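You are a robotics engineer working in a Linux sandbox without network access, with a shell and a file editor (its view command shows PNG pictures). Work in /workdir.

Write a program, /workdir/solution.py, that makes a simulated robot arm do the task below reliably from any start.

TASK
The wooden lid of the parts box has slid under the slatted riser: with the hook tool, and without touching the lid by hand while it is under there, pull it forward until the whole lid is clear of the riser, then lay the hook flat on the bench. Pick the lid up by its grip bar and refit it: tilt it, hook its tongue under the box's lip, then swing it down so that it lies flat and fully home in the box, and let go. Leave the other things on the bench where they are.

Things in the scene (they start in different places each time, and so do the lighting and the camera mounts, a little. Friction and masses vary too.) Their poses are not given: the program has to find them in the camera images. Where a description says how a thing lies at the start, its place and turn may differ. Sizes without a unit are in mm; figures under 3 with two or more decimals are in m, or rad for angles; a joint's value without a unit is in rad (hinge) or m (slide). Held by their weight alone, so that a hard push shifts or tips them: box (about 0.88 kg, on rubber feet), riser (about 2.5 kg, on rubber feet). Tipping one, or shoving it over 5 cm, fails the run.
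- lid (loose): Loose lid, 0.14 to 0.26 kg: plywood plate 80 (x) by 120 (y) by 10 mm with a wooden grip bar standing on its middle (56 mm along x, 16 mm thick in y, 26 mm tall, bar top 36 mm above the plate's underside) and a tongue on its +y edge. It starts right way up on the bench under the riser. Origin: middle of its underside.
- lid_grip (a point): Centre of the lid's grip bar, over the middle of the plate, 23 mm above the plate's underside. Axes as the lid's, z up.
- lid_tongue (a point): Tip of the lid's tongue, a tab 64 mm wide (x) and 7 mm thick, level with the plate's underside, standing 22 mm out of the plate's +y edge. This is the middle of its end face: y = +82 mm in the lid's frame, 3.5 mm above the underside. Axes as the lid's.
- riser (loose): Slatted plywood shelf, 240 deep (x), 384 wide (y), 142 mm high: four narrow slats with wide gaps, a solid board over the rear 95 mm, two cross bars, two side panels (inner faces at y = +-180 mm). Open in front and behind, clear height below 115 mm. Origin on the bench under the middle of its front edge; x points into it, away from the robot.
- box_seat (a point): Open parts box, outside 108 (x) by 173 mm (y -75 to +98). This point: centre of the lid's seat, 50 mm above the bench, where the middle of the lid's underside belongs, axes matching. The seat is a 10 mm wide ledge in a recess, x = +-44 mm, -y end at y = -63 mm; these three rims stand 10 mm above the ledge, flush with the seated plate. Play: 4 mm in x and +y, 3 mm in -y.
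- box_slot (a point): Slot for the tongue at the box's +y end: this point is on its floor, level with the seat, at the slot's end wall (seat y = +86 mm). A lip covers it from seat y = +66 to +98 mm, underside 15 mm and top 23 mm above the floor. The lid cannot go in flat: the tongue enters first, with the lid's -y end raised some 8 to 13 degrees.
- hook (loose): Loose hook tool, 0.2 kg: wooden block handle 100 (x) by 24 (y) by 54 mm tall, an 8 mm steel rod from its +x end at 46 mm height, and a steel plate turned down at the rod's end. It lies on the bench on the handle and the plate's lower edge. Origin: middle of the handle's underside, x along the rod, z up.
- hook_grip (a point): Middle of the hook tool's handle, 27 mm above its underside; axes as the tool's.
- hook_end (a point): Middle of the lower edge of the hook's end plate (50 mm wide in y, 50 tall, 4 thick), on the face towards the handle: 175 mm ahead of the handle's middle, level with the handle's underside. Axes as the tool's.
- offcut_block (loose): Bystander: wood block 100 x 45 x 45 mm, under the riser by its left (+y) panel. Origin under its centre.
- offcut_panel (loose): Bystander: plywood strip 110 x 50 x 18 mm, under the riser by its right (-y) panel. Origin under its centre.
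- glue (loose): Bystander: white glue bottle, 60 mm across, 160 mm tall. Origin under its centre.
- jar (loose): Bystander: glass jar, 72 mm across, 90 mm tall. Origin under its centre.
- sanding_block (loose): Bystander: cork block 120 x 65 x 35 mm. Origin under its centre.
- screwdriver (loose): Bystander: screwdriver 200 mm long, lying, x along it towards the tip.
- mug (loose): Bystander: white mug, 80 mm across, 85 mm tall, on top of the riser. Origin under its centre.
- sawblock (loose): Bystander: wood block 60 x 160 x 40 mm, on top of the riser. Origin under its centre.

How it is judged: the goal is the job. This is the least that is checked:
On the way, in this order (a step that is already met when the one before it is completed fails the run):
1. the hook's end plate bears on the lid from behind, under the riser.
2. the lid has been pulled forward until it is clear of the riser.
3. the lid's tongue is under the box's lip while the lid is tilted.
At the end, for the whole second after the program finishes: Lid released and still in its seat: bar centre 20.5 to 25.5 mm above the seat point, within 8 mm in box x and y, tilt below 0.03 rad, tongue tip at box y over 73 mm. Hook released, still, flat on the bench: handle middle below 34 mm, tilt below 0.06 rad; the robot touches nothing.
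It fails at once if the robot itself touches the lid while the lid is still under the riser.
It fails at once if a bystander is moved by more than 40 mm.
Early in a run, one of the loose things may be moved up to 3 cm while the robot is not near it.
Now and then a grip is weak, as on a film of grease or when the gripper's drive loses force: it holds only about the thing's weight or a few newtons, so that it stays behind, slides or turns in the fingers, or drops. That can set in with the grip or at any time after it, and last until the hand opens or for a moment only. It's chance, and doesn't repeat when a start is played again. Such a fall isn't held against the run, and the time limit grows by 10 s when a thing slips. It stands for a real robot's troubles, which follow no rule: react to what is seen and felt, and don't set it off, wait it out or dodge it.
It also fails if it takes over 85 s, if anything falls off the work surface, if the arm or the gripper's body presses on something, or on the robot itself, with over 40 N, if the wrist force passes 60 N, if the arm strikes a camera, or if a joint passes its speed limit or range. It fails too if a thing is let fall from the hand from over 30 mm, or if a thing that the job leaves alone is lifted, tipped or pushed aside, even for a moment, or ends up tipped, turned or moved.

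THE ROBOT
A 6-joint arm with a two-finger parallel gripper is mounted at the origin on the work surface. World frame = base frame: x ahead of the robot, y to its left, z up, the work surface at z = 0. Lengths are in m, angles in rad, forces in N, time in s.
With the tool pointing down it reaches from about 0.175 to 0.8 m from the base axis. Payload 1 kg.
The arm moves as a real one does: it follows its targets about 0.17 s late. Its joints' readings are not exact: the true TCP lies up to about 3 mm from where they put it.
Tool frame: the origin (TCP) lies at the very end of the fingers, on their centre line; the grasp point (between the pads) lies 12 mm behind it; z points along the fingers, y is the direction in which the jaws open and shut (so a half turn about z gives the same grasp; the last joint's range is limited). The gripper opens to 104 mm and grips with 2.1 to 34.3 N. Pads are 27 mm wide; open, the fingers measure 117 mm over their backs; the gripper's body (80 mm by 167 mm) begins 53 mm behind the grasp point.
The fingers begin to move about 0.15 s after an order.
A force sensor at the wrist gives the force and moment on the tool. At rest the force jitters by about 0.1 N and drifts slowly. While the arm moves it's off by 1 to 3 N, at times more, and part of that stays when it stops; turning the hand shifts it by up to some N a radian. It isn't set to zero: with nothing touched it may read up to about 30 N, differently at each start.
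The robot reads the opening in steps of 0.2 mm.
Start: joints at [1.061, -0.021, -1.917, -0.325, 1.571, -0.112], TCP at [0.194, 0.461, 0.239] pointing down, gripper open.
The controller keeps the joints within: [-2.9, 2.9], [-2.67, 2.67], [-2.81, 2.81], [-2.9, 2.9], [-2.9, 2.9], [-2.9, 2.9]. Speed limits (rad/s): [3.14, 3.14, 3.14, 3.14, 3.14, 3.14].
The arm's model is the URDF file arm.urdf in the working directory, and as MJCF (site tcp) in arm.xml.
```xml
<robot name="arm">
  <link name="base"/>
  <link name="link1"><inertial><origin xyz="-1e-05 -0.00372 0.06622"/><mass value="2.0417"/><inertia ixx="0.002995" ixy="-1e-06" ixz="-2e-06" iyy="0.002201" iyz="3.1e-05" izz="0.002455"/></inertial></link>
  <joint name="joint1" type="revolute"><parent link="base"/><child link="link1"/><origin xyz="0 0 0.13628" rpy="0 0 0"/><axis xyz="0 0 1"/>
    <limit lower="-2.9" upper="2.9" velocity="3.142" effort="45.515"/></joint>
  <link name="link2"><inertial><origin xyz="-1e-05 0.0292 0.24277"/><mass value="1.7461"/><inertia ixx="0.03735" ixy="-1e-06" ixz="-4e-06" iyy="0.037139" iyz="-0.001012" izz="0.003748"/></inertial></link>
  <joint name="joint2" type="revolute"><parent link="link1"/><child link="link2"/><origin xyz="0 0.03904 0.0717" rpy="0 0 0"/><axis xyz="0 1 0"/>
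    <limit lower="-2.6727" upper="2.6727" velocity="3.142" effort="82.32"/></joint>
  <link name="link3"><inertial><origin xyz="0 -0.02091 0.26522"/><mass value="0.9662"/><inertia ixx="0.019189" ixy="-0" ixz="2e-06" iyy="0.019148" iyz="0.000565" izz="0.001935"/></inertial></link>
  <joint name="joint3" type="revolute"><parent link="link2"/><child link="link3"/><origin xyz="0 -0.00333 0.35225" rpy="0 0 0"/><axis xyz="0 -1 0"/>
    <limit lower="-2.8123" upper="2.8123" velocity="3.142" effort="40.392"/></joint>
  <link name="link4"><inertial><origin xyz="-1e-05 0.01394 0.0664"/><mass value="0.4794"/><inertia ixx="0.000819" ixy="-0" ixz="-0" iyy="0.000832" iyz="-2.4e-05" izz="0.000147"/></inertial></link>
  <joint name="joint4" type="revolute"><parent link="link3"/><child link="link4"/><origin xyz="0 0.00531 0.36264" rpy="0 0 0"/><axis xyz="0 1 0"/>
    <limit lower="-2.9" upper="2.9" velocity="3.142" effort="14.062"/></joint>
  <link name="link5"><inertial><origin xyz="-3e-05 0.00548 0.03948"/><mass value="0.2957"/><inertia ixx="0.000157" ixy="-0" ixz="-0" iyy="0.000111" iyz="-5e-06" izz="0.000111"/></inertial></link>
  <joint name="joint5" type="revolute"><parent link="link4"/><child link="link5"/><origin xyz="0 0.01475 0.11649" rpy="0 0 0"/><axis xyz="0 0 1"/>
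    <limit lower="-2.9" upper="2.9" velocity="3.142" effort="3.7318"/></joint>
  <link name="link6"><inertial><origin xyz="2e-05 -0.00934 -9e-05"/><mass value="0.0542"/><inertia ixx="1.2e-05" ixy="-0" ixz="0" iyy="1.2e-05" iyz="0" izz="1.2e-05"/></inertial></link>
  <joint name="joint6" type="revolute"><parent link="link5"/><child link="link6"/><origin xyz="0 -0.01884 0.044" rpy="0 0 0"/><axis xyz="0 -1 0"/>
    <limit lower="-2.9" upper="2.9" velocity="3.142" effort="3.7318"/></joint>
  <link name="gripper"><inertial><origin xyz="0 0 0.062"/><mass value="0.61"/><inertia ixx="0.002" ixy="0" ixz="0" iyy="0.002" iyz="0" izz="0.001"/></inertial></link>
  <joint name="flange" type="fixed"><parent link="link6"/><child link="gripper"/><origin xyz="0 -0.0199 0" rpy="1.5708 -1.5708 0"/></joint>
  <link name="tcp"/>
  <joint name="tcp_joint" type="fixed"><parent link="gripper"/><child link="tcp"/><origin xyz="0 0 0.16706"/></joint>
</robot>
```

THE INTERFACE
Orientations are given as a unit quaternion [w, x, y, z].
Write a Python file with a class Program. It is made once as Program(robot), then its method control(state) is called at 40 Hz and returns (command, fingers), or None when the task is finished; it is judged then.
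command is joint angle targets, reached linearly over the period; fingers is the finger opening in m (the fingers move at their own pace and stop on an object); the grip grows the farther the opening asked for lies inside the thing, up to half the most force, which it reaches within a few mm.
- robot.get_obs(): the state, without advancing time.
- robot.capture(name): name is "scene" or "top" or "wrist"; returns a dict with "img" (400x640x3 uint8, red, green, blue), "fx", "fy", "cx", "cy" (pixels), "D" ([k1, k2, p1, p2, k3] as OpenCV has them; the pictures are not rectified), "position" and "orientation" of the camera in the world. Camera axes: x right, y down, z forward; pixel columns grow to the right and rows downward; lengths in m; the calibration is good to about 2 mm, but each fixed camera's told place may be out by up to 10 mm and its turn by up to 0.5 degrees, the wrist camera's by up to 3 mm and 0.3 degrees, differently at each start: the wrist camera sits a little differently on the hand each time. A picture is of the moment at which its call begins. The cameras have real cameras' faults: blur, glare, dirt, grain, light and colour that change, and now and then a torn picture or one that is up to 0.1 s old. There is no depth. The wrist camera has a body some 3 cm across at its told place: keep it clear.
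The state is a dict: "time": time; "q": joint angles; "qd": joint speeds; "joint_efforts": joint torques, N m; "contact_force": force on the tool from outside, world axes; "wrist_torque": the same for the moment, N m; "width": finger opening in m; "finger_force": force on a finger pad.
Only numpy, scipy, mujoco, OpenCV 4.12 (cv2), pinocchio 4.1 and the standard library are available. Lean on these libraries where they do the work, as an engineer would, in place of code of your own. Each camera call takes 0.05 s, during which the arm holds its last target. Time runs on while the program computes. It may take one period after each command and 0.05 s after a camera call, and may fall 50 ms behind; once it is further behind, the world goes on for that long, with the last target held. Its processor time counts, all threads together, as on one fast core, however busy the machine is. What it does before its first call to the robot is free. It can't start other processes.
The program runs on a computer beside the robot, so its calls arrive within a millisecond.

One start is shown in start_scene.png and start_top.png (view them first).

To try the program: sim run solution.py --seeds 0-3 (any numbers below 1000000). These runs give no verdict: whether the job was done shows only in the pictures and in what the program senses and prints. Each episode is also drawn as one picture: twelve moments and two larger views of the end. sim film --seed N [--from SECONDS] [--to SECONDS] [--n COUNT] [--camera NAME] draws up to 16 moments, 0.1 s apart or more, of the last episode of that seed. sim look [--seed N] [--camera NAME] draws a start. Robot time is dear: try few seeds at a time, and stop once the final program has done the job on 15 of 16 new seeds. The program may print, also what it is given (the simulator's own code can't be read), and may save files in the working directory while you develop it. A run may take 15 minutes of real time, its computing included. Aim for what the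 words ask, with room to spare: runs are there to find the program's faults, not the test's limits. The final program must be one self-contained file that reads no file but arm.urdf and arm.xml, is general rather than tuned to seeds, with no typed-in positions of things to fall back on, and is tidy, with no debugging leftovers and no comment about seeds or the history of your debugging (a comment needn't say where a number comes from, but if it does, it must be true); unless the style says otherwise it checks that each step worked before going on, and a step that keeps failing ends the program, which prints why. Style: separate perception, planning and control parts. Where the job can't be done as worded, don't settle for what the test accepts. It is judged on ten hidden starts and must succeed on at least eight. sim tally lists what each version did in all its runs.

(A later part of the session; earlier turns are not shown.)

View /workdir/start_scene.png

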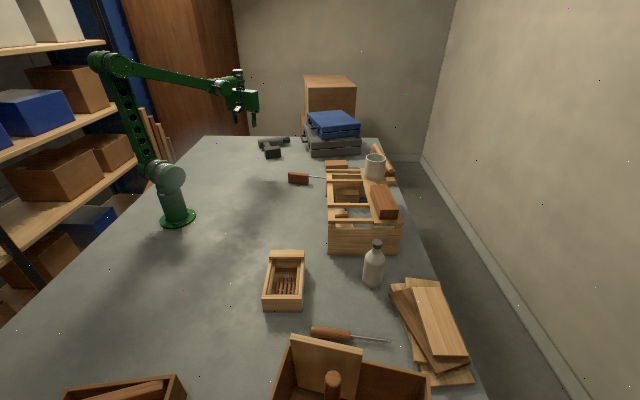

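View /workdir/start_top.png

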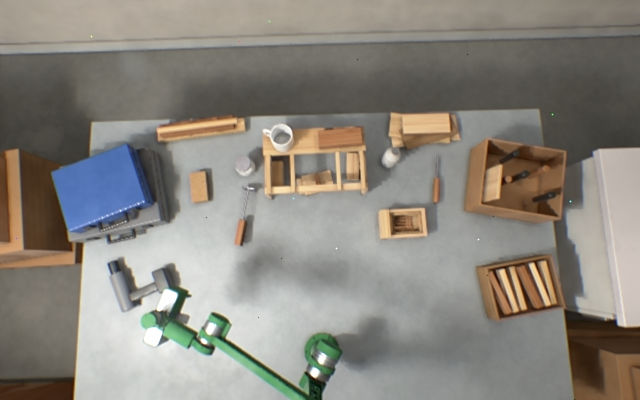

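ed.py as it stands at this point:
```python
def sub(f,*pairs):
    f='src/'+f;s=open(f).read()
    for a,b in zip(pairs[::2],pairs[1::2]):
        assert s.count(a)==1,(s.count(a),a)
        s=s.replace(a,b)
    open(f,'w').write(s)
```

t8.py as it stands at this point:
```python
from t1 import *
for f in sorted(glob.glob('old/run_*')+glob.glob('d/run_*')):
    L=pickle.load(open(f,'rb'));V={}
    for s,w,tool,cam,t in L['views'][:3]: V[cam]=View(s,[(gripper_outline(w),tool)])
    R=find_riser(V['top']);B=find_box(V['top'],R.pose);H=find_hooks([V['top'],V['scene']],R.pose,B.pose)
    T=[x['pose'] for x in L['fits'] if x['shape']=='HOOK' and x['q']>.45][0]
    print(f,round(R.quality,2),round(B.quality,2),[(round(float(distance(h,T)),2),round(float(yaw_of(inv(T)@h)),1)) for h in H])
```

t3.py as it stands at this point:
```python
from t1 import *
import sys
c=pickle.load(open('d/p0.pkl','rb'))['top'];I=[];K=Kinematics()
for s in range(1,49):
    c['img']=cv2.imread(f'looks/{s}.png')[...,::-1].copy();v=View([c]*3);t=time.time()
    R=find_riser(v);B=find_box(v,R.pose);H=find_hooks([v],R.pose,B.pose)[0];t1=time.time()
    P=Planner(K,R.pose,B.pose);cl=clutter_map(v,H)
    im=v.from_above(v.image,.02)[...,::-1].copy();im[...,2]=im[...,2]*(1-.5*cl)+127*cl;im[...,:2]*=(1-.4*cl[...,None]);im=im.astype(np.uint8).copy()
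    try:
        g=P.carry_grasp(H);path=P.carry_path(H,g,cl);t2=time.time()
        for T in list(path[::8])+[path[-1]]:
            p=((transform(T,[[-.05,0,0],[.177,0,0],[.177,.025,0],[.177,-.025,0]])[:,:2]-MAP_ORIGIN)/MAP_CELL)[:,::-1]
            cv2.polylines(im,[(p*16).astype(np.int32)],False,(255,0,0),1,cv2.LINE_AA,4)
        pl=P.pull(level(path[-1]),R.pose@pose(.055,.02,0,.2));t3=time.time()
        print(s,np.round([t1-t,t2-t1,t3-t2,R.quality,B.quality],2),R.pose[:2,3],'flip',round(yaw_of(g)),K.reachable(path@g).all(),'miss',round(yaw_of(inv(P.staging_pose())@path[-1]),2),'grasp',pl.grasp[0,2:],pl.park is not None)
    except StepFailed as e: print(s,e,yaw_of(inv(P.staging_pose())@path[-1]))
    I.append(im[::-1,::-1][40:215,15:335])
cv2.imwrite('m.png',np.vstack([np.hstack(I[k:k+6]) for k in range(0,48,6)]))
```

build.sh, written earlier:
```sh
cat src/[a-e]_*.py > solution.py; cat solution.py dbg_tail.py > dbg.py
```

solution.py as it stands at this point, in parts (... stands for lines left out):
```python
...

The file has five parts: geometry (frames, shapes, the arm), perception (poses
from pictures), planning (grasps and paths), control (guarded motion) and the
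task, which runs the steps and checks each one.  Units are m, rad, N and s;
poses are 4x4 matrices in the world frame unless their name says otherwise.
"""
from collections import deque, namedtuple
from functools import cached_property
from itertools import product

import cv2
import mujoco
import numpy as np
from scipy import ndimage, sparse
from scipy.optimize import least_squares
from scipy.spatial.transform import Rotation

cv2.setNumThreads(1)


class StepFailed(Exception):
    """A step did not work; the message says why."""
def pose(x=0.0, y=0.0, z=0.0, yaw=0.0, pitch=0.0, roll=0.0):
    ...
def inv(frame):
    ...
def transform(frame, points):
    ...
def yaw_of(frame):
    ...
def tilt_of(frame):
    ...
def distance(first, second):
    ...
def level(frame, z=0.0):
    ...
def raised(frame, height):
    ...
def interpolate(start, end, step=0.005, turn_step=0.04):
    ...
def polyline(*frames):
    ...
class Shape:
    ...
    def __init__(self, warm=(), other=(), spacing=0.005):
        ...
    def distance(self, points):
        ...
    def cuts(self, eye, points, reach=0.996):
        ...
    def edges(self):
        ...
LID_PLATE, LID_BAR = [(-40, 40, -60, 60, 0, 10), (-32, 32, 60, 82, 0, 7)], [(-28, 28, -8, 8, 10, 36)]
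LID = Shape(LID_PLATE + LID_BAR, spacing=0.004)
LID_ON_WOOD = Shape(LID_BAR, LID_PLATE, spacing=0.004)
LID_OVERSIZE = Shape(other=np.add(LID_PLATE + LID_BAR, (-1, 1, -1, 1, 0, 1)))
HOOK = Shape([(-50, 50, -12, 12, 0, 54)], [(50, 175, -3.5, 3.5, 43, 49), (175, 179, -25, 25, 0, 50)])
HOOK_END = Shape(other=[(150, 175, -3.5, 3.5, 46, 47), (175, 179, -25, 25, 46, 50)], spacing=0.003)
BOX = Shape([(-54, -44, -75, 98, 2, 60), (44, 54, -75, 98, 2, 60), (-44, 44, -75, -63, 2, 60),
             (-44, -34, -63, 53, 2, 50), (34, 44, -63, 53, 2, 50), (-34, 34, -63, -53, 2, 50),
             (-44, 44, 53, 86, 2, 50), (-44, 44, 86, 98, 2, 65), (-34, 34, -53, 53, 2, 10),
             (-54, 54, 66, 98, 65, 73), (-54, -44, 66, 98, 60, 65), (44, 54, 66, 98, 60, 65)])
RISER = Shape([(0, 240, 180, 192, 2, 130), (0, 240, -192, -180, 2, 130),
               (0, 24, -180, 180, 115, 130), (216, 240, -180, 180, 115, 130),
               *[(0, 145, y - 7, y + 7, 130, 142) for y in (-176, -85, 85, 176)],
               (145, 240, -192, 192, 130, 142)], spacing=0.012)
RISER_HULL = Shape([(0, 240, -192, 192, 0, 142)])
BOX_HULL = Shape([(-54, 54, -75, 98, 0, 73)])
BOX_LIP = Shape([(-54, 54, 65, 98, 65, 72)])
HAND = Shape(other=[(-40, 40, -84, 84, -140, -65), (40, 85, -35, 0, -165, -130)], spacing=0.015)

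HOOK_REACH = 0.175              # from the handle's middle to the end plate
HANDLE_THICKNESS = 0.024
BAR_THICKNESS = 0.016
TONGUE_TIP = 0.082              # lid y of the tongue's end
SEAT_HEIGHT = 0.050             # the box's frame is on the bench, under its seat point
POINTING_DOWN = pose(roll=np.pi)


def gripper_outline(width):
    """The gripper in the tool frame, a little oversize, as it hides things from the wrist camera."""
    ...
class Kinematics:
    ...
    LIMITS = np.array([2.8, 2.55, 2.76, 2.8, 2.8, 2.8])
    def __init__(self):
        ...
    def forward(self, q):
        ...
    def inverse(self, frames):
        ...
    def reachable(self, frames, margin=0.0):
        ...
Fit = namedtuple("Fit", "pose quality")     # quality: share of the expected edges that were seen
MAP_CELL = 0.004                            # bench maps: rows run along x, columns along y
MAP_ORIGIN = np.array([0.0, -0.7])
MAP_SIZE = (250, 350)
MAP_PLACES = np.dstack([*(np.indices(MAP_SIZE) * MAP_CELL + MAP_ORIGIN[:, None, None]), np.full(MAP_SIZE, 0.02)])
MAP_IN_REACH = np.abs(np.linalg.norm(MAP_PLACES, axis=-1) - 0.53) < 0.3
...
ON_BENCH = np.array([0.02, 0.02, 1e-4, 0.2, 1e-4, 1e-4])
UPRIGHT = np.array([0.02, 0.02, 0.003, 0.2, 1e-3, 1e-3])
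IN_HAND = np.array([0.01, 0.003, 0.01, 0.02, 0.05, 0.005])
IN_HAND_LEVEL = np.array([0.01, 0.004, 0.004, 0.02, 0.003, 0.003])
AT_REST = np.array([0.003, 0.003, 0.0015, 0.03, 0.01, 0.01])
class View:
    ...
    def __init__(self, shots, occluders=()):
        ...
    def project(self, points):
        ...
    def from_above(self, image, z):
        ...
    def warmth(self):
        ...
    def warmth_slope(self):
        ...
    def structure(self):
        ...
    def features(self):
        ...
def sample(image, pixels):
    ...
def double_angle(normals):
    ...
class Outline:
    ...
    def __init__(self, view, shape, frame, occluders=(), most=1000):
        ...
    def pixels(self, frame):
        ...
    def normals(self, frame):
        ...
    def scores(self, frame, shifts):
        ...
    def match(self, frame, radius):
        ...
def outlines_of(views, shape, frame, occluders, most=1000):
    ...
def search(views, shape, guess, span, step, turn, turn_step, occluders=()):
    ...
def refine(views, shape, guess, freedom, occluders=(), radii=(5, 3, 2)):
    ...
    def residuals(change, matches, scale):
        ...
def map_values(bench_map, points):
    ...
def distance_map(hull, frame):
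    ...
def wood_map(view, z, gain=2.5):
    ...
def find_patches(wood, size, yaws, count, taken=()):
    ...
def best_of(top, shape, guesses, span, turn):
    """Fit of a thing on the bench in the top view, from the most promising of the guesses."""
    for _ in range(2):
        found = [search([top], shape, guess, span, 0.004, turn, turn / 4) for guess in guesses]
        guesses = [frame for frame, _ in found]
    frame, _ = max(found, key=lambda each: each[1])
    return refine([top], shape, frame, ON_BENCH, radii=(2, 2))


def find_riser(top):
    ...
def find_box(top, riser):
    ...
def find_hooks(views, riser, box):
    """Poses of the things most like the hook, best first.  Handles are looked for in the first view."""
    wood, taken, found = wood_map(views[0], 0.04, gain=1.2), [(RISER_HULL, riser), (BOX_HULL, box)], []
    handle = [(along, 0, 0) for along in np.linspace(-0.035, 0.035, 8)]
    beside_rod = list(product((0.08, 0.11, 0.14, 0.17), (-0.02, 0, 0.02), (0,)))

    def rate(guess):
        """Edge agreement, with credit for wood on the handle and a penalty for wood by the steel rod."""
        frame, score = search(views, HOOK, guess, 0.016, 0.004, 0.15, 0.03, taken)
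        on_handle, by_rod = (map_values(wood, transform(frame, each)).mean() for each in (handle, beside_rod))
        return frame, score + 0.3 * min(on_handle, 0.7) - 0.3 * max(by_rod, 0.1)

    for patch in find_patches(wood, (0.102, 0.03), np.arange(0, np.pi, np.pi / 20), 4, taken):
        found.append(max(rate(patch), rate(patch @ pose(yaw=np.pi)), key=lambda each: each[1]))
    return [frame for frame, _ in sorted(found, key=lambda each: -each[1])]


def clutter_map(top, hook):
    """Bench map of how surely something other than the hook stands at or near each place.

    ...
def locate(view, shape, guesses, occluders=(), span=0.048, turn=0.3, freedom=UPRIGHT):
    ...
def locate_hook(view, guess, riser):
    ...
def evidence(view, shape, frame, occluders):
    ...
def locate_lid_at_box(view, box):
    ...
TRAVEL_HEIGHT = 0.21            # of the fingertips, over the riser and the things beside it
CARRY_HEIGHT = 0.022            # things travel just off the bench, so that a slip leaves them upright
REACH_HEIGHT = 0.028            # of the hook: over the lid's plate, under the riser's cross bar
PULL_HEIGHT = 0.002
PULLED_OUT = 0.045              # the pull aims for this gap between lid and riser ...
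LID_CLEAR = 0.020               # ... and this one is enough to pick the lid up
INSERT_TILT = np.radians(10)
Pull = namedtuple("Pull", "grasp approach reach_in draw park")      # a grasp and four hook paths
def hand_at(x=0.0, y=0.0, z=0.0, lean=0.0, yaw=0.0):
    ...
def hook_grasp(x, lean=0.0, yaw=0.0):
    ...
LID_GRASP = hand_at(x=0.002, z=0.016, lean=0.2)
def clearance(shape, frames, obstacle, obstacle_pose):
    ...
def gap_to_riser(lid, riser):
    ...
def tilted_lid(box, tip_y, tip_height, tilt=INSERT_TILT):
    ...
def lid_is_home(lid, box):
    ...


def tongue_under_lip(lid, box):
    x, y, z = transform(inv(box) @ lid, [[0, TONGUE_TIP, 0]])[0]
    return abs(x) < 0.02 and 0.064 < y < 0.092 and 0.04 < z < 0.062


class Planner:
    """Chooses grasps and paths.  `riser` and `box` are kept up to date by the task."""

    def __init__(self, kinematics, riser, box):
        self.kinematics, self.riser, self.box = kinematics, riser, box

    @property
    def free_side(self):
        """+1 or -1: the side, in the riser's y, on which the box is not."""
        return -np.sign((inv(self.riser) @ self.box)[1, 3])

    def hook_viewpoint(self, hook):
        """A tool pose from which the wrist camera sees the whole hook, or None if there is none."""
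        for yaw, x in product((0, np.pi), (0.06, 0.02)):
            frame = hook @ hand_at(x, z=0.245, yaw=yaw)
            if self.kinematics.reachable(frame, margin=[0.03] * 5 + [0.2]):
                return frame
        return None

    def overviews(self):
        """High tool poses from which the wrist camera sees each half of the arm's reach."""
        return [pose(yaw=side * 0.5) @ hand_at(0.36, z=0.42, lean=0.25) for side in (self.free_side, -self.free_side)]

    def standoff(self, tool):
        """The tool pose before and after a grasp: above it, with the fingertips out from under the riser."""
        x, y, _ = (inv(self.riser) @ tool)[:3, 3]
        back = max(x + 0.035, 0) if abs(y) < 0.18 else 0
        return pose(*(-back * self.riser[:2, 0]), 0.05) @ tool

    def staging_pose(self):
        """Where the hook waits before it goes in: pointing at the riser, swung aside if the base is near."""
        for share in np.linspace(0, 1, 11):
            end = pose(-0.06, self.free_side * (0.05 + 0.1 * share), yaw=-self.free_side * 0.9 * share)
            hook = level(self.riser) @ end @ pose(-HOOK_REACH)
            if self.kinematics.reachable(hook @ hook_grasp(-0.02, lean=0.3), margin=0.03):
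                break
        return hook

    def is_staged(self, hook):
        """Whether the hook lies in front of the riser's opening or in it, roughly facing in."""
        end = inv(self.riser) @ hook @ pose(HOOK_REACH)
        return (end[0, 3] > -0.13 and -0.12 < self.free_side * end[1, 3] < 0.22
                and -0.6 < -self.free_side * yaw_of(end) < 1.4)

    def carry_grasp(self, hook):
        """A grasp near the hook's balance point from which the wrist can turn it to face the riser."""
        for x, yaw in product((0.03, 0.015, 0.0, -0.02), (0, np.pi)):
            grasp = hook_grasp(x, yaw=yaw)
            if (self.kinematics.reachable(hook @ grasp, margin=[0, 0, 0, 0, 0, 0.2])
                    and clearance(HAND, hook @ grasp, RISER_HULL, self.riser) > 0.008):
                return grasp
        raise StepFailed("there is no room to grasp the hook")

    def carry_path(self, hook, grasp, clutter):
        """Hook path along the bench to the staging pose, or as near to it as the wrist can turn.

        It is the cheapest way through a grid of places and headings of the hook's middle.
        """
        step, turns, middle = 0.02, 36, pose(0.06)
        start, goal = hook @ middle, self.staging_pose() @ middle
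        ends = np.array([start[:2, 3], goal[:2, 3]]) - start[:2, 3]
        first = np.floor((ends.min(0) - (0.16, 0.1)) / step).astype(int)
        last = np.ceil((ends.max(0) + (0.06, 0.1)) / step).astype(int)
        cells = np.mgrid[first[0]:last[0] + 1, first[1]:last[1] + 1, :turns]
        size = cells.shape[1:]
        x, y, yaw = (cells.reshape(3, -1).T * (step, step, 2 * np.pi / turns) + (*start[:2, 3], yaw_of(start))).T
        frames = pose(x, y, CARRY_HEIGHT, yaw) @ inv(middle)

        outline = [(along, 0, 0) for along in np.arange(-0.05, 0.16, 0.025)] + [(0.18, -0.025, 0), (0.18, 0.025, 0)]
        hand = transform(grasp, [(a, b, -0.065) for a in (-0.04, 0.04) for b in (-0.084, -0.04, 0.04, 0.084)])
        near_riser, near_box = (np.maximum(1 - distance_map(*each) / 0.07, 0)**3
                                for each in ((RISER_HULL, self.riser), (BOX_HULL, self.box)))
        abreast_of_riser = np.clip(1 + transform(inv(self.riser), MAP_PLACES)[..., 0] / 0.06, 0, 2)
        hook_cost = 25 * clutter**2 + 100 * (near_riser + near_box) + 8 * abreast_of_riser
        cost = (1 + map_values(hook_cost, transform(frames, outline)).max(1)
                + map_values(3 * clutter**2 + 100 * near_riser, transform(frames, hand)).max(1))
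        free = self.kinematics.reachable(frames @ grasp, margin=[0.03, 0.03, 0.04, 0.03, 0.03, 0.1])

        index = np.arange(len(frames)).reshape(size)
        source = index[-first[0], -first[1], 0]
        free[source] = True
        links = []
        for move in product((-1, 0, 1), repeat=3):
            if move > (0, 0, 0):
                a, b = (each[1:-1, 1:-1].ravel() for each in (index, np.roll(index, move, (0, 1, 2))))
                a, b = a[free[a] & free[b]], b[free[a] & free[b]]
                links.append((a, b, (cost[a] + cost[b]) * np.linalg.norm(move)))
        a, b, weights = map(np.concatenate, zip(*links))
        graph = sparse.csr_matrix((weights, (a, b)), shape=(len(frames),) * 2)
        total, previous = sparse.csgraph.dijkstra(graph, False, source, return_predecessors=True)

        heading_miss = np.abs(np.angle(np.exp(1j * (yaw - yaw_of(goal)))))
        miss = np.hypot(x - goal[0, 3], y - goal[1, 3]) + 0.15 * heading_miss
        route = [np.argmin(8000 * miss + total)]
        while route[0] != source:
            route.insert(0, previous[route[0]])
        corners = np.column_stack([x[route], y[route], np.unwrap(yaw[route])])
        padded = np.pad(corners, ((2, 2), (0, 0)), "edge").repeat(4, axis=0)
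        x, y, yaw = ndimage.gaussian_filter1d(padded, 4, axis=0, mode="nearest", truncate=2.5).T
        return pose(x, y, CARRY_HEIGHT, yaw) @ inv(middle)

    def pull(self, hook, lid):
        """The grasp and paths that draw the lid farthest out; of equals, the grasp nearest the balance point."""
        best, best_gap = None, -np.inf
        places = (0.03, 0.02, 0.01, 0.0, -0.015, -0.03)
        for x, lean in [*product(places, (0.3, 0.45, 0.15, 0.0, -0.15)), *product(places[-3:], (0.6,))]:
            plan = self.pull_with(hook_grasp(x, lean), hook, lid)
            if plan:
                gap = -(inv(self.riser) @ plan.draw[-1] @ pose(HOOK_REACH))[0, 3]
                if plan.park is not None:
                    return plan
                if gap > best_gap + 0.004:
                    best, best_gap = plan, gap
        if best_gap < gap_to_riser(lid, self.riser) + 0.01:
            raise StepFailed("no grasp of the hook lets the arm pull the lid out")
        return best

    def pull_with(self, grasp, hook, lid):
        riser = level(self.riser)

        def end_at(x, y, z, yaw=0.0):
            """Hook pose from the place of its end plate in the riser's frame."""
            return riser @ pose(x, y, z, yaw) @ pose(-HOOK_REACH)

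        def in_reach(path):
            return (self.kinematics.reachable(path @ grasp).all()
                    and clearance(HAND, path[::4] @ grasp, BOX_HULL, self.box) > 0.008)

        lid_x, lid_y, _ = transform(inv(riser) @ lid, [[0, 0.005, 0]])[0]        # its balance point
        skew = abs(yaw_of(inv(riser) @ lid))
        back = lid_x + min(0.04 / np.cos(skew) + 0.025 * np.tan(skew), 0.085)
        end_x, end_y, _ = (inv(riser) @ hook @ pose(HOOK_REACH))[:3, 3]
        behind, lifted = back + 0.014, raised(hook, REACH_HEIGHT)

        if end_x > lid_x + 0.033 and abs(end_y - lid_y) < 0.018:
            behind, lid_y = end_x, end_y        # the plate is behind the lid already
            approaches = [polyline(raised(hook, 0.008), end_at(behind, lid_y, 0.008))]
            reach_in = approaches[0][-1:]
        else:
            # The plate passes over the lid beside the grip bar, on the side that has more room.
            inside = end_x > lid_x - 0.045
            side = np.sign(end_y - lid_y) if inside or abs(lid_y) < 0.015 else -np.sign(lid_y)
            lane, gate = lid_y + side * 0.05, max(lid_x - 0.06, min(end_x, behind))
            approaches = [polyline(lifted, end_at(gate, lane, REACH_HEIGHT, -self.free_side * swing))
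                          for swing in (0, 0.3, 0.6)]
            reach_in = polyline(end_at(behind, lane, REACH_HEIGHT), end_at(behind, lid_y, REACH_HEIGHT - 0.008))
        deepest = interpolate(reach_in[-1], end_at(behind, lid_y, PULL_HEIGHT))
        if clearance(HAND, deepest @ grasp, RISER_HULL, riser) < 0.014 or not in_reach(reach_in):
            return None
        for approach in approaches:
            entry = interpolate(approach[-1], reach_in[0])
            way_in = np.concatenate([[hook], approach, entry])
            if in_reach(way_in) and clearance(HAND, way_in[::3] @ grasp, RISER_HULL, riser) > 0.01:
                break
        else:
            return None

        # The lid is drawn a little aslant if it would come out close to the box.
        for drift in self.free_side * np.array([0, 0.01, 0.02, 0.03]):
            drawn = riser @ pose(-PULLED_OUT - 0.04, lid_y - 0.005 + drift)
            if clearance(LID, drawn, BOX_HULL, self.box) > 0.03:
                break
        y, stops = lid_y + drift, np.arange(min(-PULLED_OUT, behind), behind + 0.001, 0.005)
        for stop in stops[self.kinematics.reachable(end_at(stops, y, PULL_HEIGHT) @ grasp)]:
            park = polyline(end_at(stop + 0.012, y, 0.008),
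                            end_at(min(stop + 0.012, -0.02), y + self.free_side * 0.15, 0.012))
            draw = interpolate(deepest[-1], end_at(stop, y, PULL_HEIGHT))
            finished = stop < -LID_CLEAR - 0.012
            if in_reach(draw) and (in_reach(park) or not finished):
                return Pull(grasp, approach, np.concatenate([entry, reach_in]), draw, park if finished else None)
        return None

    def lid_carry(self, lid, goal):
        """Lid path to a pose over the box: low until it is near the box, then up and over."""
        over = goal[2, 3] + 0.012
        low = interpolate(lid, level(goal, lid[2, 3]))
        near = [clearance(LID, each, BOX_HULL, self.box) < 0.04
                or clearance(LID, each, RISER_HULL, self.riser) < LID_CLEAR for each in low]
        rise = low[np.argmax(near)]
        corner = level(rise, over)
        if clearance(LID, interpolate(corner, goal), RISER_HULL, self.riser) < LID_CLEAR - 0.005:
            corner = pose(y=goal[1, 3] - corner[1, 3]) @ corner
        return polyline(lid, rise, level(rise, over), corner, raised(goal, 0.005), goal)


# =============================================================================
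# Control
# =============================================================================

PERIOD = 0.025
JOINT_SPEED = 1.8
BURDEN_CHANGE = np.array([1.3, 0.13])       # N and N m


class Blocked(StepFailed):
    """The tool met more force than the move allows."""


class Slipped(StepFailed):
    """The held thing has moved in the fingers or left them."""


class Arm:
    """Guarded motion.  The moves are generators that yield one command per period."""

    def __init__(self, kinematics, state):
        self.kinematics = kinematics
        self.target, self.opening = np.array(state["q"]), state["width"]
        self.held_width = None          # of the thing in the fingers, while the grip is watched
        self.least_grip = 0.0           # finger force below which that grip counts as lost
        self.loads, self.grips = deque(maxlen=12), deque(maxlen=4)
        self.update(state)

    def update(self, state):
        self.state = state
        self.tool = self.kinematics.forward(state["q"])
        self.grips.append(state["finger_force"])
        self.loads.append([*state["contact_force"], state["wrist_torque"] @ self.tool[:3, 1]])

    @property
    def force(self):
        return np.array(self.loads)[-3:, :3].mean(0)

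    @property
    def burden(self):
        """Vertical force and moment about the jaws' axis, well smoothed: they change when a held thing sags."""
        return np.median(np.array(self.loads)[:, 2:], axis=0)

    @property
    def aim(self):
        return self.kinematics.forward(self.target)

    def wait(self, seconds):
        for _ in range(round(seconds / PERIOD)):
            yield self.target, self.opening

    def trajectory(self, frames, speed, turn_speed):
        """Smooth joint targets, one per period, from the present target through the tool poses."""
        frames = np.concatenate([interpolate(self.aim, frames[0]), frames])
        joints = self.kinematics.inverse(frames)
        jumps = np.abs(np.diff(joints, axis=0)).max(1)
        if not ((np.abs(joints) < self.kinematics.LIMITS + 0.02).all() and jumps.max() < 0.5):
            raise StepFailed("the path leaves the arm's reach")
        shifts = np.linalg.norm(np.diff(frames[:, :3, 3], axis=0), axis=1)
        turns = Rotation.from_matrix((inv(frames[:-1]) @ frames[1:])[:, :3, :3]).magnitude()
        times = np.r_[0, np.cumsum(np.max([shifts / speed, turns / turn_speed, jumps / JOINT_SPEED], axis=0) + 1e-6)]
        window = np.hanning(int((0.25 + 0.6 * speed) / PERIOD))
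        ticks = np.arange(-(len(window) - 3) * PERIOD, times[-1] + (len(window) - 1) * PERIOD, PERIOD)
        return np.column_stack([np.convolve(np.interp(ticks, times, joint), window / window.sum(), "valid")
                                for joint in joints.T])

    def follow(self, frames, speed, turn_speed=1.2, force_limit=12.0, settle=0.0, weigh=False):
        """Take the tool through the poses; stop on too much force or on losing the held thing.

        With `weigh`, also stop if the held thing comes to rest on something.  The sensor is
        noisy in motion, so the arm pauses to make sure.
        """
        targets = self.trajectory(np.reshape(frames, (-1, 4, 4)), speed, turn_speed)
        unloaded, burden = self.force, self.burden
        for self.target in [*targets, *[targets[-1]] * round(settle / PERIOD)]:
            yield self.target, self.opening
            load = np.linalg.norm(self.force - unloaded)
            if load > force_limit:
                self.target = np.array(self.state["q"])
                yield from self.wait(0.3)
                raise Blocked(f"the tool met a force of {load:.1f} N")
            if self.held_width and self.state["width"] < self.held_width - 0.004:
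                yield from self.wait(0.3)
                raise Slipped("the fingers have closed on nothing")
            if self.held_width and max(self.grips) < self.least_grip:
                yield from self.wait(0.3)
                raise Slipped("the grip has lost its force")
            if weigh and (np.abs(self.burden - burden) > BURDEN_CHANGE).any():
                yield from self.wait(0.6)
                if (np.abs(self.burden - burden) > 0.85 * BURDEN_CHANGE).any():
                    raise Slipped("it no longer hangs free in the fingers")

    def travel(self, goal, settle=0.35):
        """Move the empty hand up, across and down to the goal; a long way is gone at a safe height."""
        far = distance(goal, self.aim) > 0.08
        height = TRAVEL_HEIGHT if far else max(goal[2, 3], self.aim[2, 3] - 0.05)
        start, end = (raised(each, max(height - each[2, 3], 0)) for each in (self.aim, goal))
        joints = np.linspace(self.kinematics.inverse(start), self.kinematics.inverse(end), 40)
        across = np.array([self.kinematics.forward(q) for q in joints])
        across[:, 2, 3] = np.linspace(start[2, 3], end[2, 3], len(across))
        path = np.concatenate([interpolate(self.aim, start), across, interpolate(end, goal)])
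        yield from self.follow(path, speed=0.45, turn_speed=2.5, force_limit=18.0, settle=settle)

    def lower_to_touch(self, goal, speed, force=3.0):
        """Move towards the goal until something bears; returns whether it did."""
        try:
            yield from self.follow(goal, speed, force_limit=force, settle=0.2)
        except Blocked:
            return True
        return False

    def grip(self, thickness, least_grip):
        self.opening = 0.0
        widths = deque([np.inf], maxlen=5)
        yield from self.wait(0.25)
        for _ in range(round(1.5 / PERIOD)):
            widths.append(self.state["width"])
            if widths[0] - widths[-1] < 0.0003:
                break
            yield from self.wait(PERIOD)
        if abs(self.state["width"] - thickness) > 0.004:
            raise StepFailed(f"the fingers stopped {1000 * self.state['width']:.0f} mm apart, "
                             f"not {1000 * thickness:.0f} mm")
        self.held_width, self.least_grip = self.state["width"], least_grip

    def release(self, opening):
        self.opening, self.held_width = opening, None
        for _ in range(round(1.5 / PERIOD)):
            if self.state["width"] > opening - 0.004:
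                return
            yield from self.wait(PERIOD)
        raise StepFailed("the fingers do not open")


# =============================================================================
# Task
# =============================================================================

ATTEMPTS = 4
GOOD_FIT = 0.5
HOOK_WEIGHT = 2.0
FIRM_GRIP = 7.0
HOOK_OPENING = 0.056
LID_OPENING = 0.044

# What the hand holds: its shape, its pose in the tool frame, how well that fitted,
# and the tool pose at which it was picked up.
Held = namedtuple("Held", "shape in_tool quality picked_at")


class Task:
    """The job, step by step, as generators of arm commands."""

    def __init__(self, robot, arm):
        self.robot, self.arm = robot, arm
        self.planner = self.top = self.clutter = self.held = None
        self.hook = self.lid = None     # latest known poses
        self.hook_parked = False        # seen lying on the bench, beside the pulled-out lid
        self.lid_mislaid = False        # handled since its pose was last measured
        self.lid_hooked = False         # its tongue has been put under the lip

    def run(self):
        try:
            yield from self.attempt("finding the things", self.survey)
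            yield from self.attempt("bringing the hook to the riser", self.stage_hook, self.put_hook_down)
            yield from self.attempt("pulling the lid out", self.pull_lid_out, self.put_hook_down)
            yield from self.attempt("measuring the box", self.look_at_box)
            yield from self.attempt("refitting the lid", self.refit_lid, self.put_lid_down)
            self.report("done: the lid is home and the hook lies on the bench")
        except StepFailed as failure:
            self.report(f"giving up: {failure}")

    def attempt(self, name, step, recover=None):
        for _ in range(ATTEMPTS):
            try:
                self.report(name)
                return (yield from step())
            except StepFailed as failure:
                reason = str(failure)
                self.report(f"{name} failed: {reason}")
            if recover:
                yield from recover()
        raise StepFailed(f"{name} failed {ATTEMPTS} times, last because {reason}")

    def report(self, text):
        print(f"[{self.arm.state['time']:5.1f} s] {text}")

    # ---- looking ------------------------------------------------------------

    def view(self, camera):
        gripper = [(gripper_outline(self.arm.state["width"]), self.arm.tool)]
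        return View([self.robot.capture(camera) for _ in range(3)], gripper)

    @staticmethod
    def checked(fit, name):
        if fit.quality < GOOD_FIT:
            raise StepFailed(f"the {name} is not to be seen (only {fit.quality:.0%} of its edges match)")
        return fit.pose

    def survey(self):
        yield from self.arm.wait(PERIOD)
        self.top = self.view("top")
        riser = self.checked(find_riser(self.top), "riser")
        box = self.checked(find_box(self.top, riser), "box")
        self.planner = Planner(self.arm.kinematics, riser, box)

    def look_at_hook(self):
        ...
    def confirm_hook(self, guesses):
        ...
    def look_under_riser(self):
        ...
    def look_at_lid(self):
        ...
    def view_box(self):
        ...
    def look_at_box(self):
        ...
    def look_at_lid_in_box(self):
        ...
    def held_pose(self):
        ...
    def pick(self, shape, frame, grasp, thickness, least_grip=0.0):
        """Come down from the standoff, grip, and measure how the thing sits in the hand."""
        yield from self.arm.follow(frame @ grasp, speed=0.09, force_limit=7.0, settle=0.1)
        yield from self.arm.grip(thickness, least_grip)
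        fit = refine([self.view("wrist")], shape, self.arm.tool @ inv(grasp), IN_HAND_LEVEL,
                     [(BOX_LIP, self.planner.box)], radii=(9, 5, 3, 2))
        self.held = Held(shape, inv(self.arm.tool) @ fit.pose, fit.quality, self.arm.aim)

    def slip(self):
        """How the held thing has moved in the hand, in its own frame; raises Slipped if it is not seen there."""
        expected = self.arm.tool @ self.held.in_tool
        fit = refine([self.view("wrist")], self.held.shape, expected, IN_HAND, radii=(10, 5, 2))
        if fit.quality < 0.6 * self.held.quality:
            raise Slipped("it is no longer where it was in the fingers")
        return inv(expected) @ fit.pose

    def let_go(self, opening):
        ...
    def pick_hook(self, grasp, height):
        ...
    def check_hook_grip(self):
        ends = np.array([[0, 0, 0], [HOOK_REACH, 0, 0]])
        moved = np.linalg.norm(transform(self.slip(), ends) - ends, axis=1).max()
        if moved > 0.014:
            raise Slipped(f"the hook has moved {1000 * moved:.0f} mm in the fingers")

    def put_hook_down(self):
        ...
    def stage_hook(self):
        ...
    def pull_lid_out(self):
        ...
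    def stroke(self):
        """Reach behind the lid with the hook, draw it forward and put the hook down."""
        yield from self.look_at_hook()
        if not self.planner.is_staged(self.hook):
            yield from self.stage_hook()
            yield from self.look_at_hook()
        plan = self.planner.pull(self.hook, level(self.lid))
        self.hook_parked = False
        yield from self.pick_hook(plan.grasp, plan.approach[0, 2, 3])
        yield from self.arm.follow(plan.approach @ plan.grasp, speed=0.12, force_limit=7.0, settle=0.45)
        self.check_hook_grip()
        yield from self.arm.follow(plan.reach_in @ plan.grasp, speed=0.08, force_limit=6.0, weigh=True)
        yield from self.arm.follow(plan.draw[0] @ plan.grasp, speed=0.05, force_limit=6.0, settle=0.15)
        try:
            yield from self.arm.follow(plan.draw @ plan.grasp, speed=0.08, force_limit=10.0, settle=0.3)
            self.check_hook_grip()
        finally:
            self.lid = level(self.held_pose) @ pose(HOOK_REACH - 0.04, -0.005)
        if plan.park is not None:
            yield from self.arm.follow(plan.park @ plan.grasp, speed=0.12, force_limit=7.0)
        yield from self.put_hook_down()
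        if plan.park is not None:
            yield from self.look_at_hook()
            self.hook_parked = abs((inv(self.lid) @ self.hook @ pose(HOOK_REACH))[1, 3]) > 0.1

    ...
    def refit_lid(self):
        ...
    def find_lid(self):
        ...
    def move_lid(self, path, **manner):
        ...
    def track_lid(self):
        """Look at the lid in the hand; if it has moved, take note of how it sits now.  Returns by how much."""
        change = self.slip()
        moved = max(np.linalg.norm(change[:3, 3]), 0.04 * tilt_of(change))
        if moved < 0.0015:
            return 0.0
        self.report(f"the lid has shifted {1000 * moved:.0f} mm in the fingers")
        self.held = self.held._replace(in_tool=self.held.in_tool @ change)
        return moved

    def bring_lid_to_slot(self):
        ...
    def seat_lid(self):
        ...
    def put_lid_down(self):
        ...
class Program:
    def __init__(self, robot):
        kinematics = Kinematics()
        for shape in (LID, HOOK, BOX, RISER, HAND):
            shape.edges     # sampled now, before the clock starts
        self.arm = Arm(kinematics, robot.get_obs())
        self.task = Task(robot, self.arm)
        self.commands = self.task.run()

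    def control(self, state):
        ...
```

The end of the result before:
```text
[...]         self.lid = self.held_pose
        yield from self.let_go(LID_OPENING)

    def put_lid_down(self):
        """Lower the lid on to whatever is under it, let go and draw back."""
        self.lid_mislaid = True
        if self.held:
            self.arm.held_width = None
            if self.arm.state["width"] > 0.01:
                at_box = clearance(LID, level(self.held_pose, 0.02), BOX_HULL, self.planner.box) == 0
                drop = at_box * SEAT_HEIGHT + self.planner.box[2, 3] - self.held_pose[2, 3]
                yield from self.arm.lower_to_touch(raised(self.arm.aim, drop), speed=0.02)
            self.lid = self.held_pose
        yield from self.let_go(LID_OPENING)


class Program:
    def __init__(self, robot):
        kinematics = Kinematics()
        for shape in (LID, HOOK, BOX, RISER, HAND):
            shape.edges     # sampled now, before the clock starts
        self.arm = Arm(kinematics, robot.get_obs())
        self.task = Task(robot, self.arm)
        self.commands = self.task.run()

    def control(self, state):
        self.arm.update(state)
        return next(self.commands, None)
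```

```bash
cd /workdir; python - <<'E'
from ed import sub
sub('a_head.py','from functools import','from contextlib import suppress\nfrom functools import','from scipy.spatial','from scipy.sparse.csgraph import dijkstra\nfrom scipy.spatial',
'TONGUE_TIP =','LID_HALF_DEPTH = 0.040\nLID_BALANCE = 0.005             # lid y of its centre of mass, estimated from its shape\nTONGUE_TIP =')
sub('b_perc.py','''    return refine([top], shape, frame, ON_BENCH, radii=(2, 2))
''','''    fits = []
    for x, y in product((0, -0.016, 0.016), repeat=2):      # parallel edges can hold the search one edge off
        fits.append(refine([top], shape, frame @ pose(x, y), ON_BENCH, radii=(3, 2)))
        if fits[-1].quality > 0.65:
            break
    return max(fits, key=lambda fit: fit.quality)
''','''    for patch in find_patches(wood, (0.102, 0.03), np.arange(0, np.pi, np.pi / 20), 4, taken):
        found.append(max(rate(patch), rate(patch @ pose(yaw=np.pi)), key=lambda each: each[1]))
''','''    for each_map in (wood, wood_map(views[0], 0.04)):       # the second still shows a handle paled by glare
        for patch in find_patches(each_map, (0.102, 0.03), np.arange(0, np.pi, np.pi / 20), 4, taken):
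            if all(distance(patch, frame) > 0.04 for frame, _ in found):
                found.append(max(rate(patch), rate(patch @ pose(yaw=np.pi)), key=lambda each: each[1]))
''')
s=open('src/c_plan.py').read()
a=s.index('    def carry_grasp');b=s.index('    def lid_carry')
s=s[:a]+'''    def carry_grasp(self, hook):
        """An upright grasp of the hook, as far forward on the handle (near its balance point) as there is room."""
        for x, yaw in product((0.03, 0.015, 0.0, -0.02), (0, np.pi)):
            grasp = hook_grasp(x, yaw=yaw)
            if (self.kinematics.reachable(hook @ grasp, margin=[0, 0, 0, 0, 0, 0.2])
                    and clearance(HAND, hook @ grasp, RISER_HULL, self.riser) > 0.008):
                return grasp
        raise StepFailed("there is no room to grasp the hook")

    def carry_cost(self, hooks, grasp, clutter):
        """Cost of each hook pose: it grows as the hook or the hand comes near other things."""
        outline = [(along, 0, 0) for along in np.arange(-0.05, 0.16, 0.025)] + [(0.18, -0.025, 0), (0.18, 0.025, 0)]
        hand = transform(grasp, list(product((-0.04, 0.04), (-0.084, -0.04, 0.04, 0.084), (-0.065,))))
        near_riser, near_box = (np.maximum(1 - distance_map(*each) / 0.07, 0)**3
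                                for each in ((RISER_HULL, self.riser), (BOX_HULL, self.box)))
        abreast_of_riser = np.clip(1 + transform(inv(self.riser), MAP_PLACES)[..., 0] / 0.06, 0, 2)
        for_hook = 25 * clutter**2 + 100 * (near_riser + near_box) + 8 * abreast_of_riser
        for_hand = 3 * clutter**2 + 100 * near_riser
        return (1 + map_values(for_hook, transform(hooks, outline)).max(1)
                + map_values(for_hand, transform(hooks, hand)).max(1))

    def carry_path(self, hook, grasp, clutter):
        """Hook path along the bench to the staging pose, or as near to it as the wrist can turn.

        It is the cheapest way through a grid of places and headings of the hook's middle.
        """
        step, turns, middle = 0.02, 36, pose(0.06)
        start, goal = hook @ middle, self.staging_pose() @ middle
        way = (goal - start)[:2, 3]
        first = np.floor((np.minimum(way, 0) - (0.16, 0.1)) / step).astype(int)
        last = np.ceil((np.maximum(way, 0) + (0.06, 0.1)) / step).astype(int)
        cells = np.mgrid[first[0]:last[0] + 1, first[1]:last[1] + 1, :turns]
        x, y, yaw = (cells.reshape(3, -1).T * (step, step, 2 * np.pi / turns) + (*start[:2, 3], yaw_of(start))).T
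        hooks = pose(x, y, CARRY_HEIGHT, yaw) @ inv(middle)

        source = np.ravel_multi_index((*-first, 0), cells.shape[1:])
        free = self.kinematics.reachable(hooks @ grasp, margin=[0.03, 0.03, 0.04, 0.03, 0.03, 0.1])
        free[source] = True
        graph = grid_graph(cells.shape[1:], self.carry_cost(hooks, grasp, clutter), free)
        total, previous = dijkstra(graph, directed=False, indices=source, return_predecessors=True)

        heading_miss = np.abs(np.angle(np.exp(1j * (yaw - yaw_of(goal)))))
        miss = np.hypot(x - goal[0, 3], y - goal[1, 3]) + 0.15 * heading_miss
        route = [np.argmin(8000 * miss + total)]
        while route[0] != source:
            route.insert(0, previous[route[0]])
        corners = np.column_stack([x[route], y[route], np.unwrap(yaw[route])])
        padded = np.pad(corners, ((2, 2), (0, 0)), "edge").repeat(4, axis=0)
        x, y, yaw = ndimage.gaussian_filter1d(padded, 4, axis=0, mode="nearest", truncate=2.5).T
        return pose(x, y, CARRY_HEIGHT, yaw) @ inv(middle)

    def pull(self, hook, lid):
        """The first grasp, with its paths, that draws the lid right out, or else the one that draws it farthest."""
        places = (0.03, 0.02, 0.01, 0.0, -0.015, -0.03)
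        best, best_gap = None, gap_to_riser(lid, self.riser) + 0.006
        for x, lean in [*product(places, (0.3, 0.45, 0.15, 0.0, -0.15)), *product(places[-3:], (0.6,))]:
            grasp = hook_grasp(x, lean)
            way_in = self.way_in(grasp, hook, lid)
            way_out = way_in and self.way_out(grasp, level(way_in[1][-1], PULL_HEIGHT))
            if way_out:
                plan = Pull(grasp, *way_in, *way_out)
                if plan.park is not None:
                    return plan
                gap = -self.end_of(plan.draw[-1])[0]
                if gap > best_gap + 0.004:
                    best, best_gap = plan, gap
        if best is None:
            raise StepFailed("no grasp of the hook lets the arm pull the lid out")
        return best

    def way_in(self, grasp, hook, lid):
        """Hook paths up to the lid and on until the plate hangs behind it, or None if the grasp does not allow it."""
        lid_x, lid_y, _ = transform(inv(self.riser) @ lid, [[0, LID_BALANCE, 0]])[0]
        end_x, end_y = self.end_of(hook)
        if end_x > lid_x + LID_HALF_DEPTH - 0.007 and abs(end_y - lid_y) < 0.018:
            # The plate is behind the lid already.
            approaches = [polyline(raised(hook, 0.008), self.end_at(end_x, end_y, 0.008))]
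            swerve = approaches[0][-1:]
        else:
            # The plate passes over the lid beside the grip bar, on the side that has more room.
            skew = abs(yaw_of(inv(self.riser) @ lid))
            behind = lid_x + min(LID_HALF_DEPTH / np.cos(skew) + 0.025 * np.tan(skew), 0.085) + 0.014
            keep_side = end_x > lid_x - 0.045 or abs(lid_y) < 0.015
            lane = lid_y + 0.05 * np.sign(end_y - lid_y if keep_side else -lid_y)
            gate = np.clip(end_x, lid_x - 0.06, behind)
            approaches = [polyline(raised(hook, REACH_HEIGHT), self.end_at(gate, lane, REACH_HEIGHT, swing))
                          for swing in -self.free_side * np.array([0, 0.3, 0.6])]
            swerve = polyline(self.end_at(behind, lane, REACH_HEIGHT), self.end_at(behind, lid_y, 0.02))
        deepest = interpolate(swerve[-1], level(swerve[-1], PULL_HEIGHT))
        if clearance(HAND, deepest @ grasp, RISER_HULL, self.riser) < 0.014:
            return None
        for approach in approaches:
            reach_in = np.concatenate([interpolate(approach[-1], swerve[0]), swerve])
            if self.can_follow(np.concatenate([[hook], approach, reach_in]) @ grasp):
                return approach, reach_in
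        return None

    def way_out(self, grasp, hook):
        """Hook paths that draw the lid as far as the arm can and, if that is far enough, take the hook aside."""
        start_x, start_y = self.end_of(hook)
        # The lid is drawn a little aslant if it would come out close to the box.
        for y in start_y + self.free_side * np.array([0, 0.01, 0.02, 0.03]):
            if clearance(LID, self.end_at(-PULLED_OUT, y, 0) @ LID_IN_HOOK, BOX_HULL, self.box) > 0.03:
                break
        stops = np.arange(min(-PULLED_OUT, start_x), start_x + 0.001, 0.005)
        for stop in stops[self.kinematics.reachable(self.end_at(stops, y, PULL_HEIGHT) @ grasp)]:
            draw = interpolate(hook, self.end_at(stop, y, PULL_HEIGHT))
            if not self.can_follow(draw @ grasp):
                continue
            if stop > -LID_CLEAR - 0.012:
                return draw, None
            park = interpolate(self.end_at(stop + 0.012, y, 0.008),
                               self.end_at(stop + 0.012, y + self.free_side * 0.15, 0.012))
            if self.can_follow(park @ grasp):
                return draw, park
        return None

'''+s[b:]
open('src/c_plan.py','w').write(s)
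sub('c_plan.py','''    def hook_viewpoint(''','''    def end_at(self, x, y, z, yaw=0.0):
        """Hook pose from the place of its end plate in the riser's frame."""
        return level(self.riser) @ pose(x, y, z, yaw) @ pose(-HOOK_REACH)

    def end_of(self, hook):
        """The x and y of the hook's end plate in the riser's frame."""
        return (inv(level(self.riser)) @ hook @ pose(HOOK_REACH))[:2, 3]

    def can_follow(self, tools):
        return (self.kinematics.reachable(tools).all()
                and clearance(HAND, tools[::3], RISER_HULL, self.riser) > 0.01
                and clearance(HAND, tools[::3], BOX_HULL, self.box) > 0.008)

    def hook_viewpoint(''','''            end = pose(-0.06, self.free_side * (0.05 + 0.1 * share), yaw=-self.free_side * 0.9 * share)
            hook = level(self.riser) @ end @ pose(-HOOK_REACH)
''','''            hook = self.end_at(-0.06, self.free_side * (0.05 + 0.1 * share), 0, -self.free_side * 0.9 * share)
''','''        end = inv(self.riser) @ hook @ pose(HOOK_REACH)
        return (end[0, 3] > -0.13 and -0.12 < self.free_side * end[1, 3] < 0.22
                and -0.6 < -self.free_side * yaw_of(end) < 1.4)
''','''        x, y = self.end_of(hook)
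        swing = -self.free_side * yaw_of(inv(self.riser) @ hook)
        return x > -0.13 and -0.12 < self.free_side * y < 0.22 and -0.6 < swing < 1.4
''','''lean=0.2)

''','''lean=0.2)
LID_IN_HOOK = pose(HOOK_REACH - LID_HALF_DEPTH, -LID_BALANCE)       # while it is being pulled

''','''class Planner:''','''def grid_graph(size, cost, free):
    """Graph that links neighbouring free cells of an (x, y, heading) grid; only the heading wraps round."""
    index, links = np.arange(len(cost)).reshape(size), []
    for move in product((-1, 0, 1), repeat=3):
        if move > (0, 0, 0):
            a, b = (each[1:-1, 1:-1].ravel() for each in (index, np.roll(index, move, (0, 1, 2))))
            a, b = a[free[a] & free[b]], b[free[a] & free[b]]
            links.append((a, b, (cost[a] + cost[b]) * np.linalg.norm(move)))
    a, b, weights = map(np.concatenate, zip(*links))
    return sparse.csr_matrix((weights, (a, b)), shape=(len(cost),) * 2)


class Planner:''')
sub('d_ctrl.py','''        for self.target in [*targets, *[targets[-1]] * round(settle / PERIOD)]:
''','''        for target in np.pad(targets, ((0, round(settle / PERIOD)), (0, 0)), "edge"):
            self.target = target
''','''until something bears; returns whether it did."""
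        try:
            yield from self.follow(goal, speed, force_limit=force, settle=0.2)
        except Blocked:
            return True
        return False
''','''until it is reached or something bears."""
        with suppress(Blocked):
            yield from self.follow(goal, speed, force_limit=force, settle=0.2)
''')
sub('e_task.py','''        kinematics = Kinematics()
        for shape in (LID, HOOK, BOX, RISER, HAND):
            shape.edges     # sampled now, before the clock starts
        self.arm = Arm(kinematics,''','''        self.arm = Arm(Kinematics(),''','pose(HOOK_REACH - 0.04, -0.005)','LID_IN_HOOK',
'def slip(self):','def slip(self, least_share):','''raises Slipped if it is not seen there."""''','''

        Raises Slipped if the fit has less than the given share of the quality it had at the grasp.
        """''','in its own frame; ','in its own frame.','< 0.6 * self.held.quality','< least_share * self.held.quality','transform(self.slip(), ends)','transform(self.slip(0.4), ends)','change = self.slip()','change = self.slip(0.6)',
'''    def checked(fit, name):
        if fit.quality < GOOD_FIT:''','''    def checked(fit, name, least=GOOD_FIT):
        if fit.quality < least:''','(self.top), "riser")','(self.top), "riser", ROUGH_FIT)','riser), "box")','riser), "box", ROUGH_FIT)','GOOD_FIT = 0.5\n','GOOD_FIT = 0.5\nROUGH_FIT = 0.43                # enough from the top camera, as the wrist camera measures again\n')
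E
sh build.sh; awk 'length>120' solution.py; python t8.py & (python t6.py | tail -8) & python t3.py > t3.txt; wait; grep -v flip t3.txt; awk '$5<.65||$6<.65' t3.txt
```

```text
old/run_16033.pkl 0.85 0.84 [(0.01, -0.0), (0.8, -0.2), (0.24, 2.8), (0.19, -2.0)]
old/run_28923.pkl 0.86 0.78 [(0.01, 0.0), (0.8, 0.3), (0.22, -0.4), (0.18, -2.0)]
old/run_32524.pkl 0.85 0.82 [(0.03, 0.0), (0.11, -1.2), (0.93, -1.0), (0.92, 0.7)]
old/run_32737.pkl 0.87 0.79 [(0.0, -0.0), (0.88, 2.1), (0.09, 0.9), (0.19, 0.7), (0.31, 2.5)]
old/run_33129.pkl 0.81 0.75 [(0.01, 0.0), (0.28, -0.1), (0.29, -1.4), (0.73, -0.7), (0.34, 2.3), (0.37, 2.9)]
old/run_41284.pkl 0.83 0.69 [(0.0, 0.0), (0.83, -3.0), (0.14, 3.0), (0.84, 1.7)]
old/run_47360.pkl 0.86 0.77 [(0.0, 0.2), (0.73, -0.5), (0.22, -2.0), (0.37, -2.9), (0.3, -2.2)]
old/run_62188.pkl 0.82 0.82 [(0.01, 0.0), (0.84, -3.1), (0.23, 0.3), (0.79, -1.4), (0.84, -2.1)]
old/run_76772.pkl 0.84 0.75 [(1.02, 1.0), (0.01, -0.0), (0.17, 2.8), (0.23, -1.8), (0.1, -0.7)]
old/run_78950.pkl 0.86 0.74 [(0.0, -0.0), (0.93, 2.5), (0.13, 1.3), (0.19, 3.0)]
old/run_97871.pkl 0.86 0.75 [(0.02, -0.0), (0.2, -1.3), (1.07, 2.2), (1.09, -0.9), (1.0, -3.0), (0.9, 2.9)]
no grasp of the hook lets the arm pull the lid out 18 1 (100, array([0.4668, 0.0962]), array([0.0766, 0.0177]), array([0.3555, 0.4333]))
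no grasp of the hook lets the arm pull the lid out 18 1 (271, array([ 0.4683, -0.0808]), array([0.0897, 0.0231]), array([ 0.5354, -0.4139]))
Counter({1: 205, 2: 92, 'fail': 2, 3: 1}) 0.35729122161865234
```

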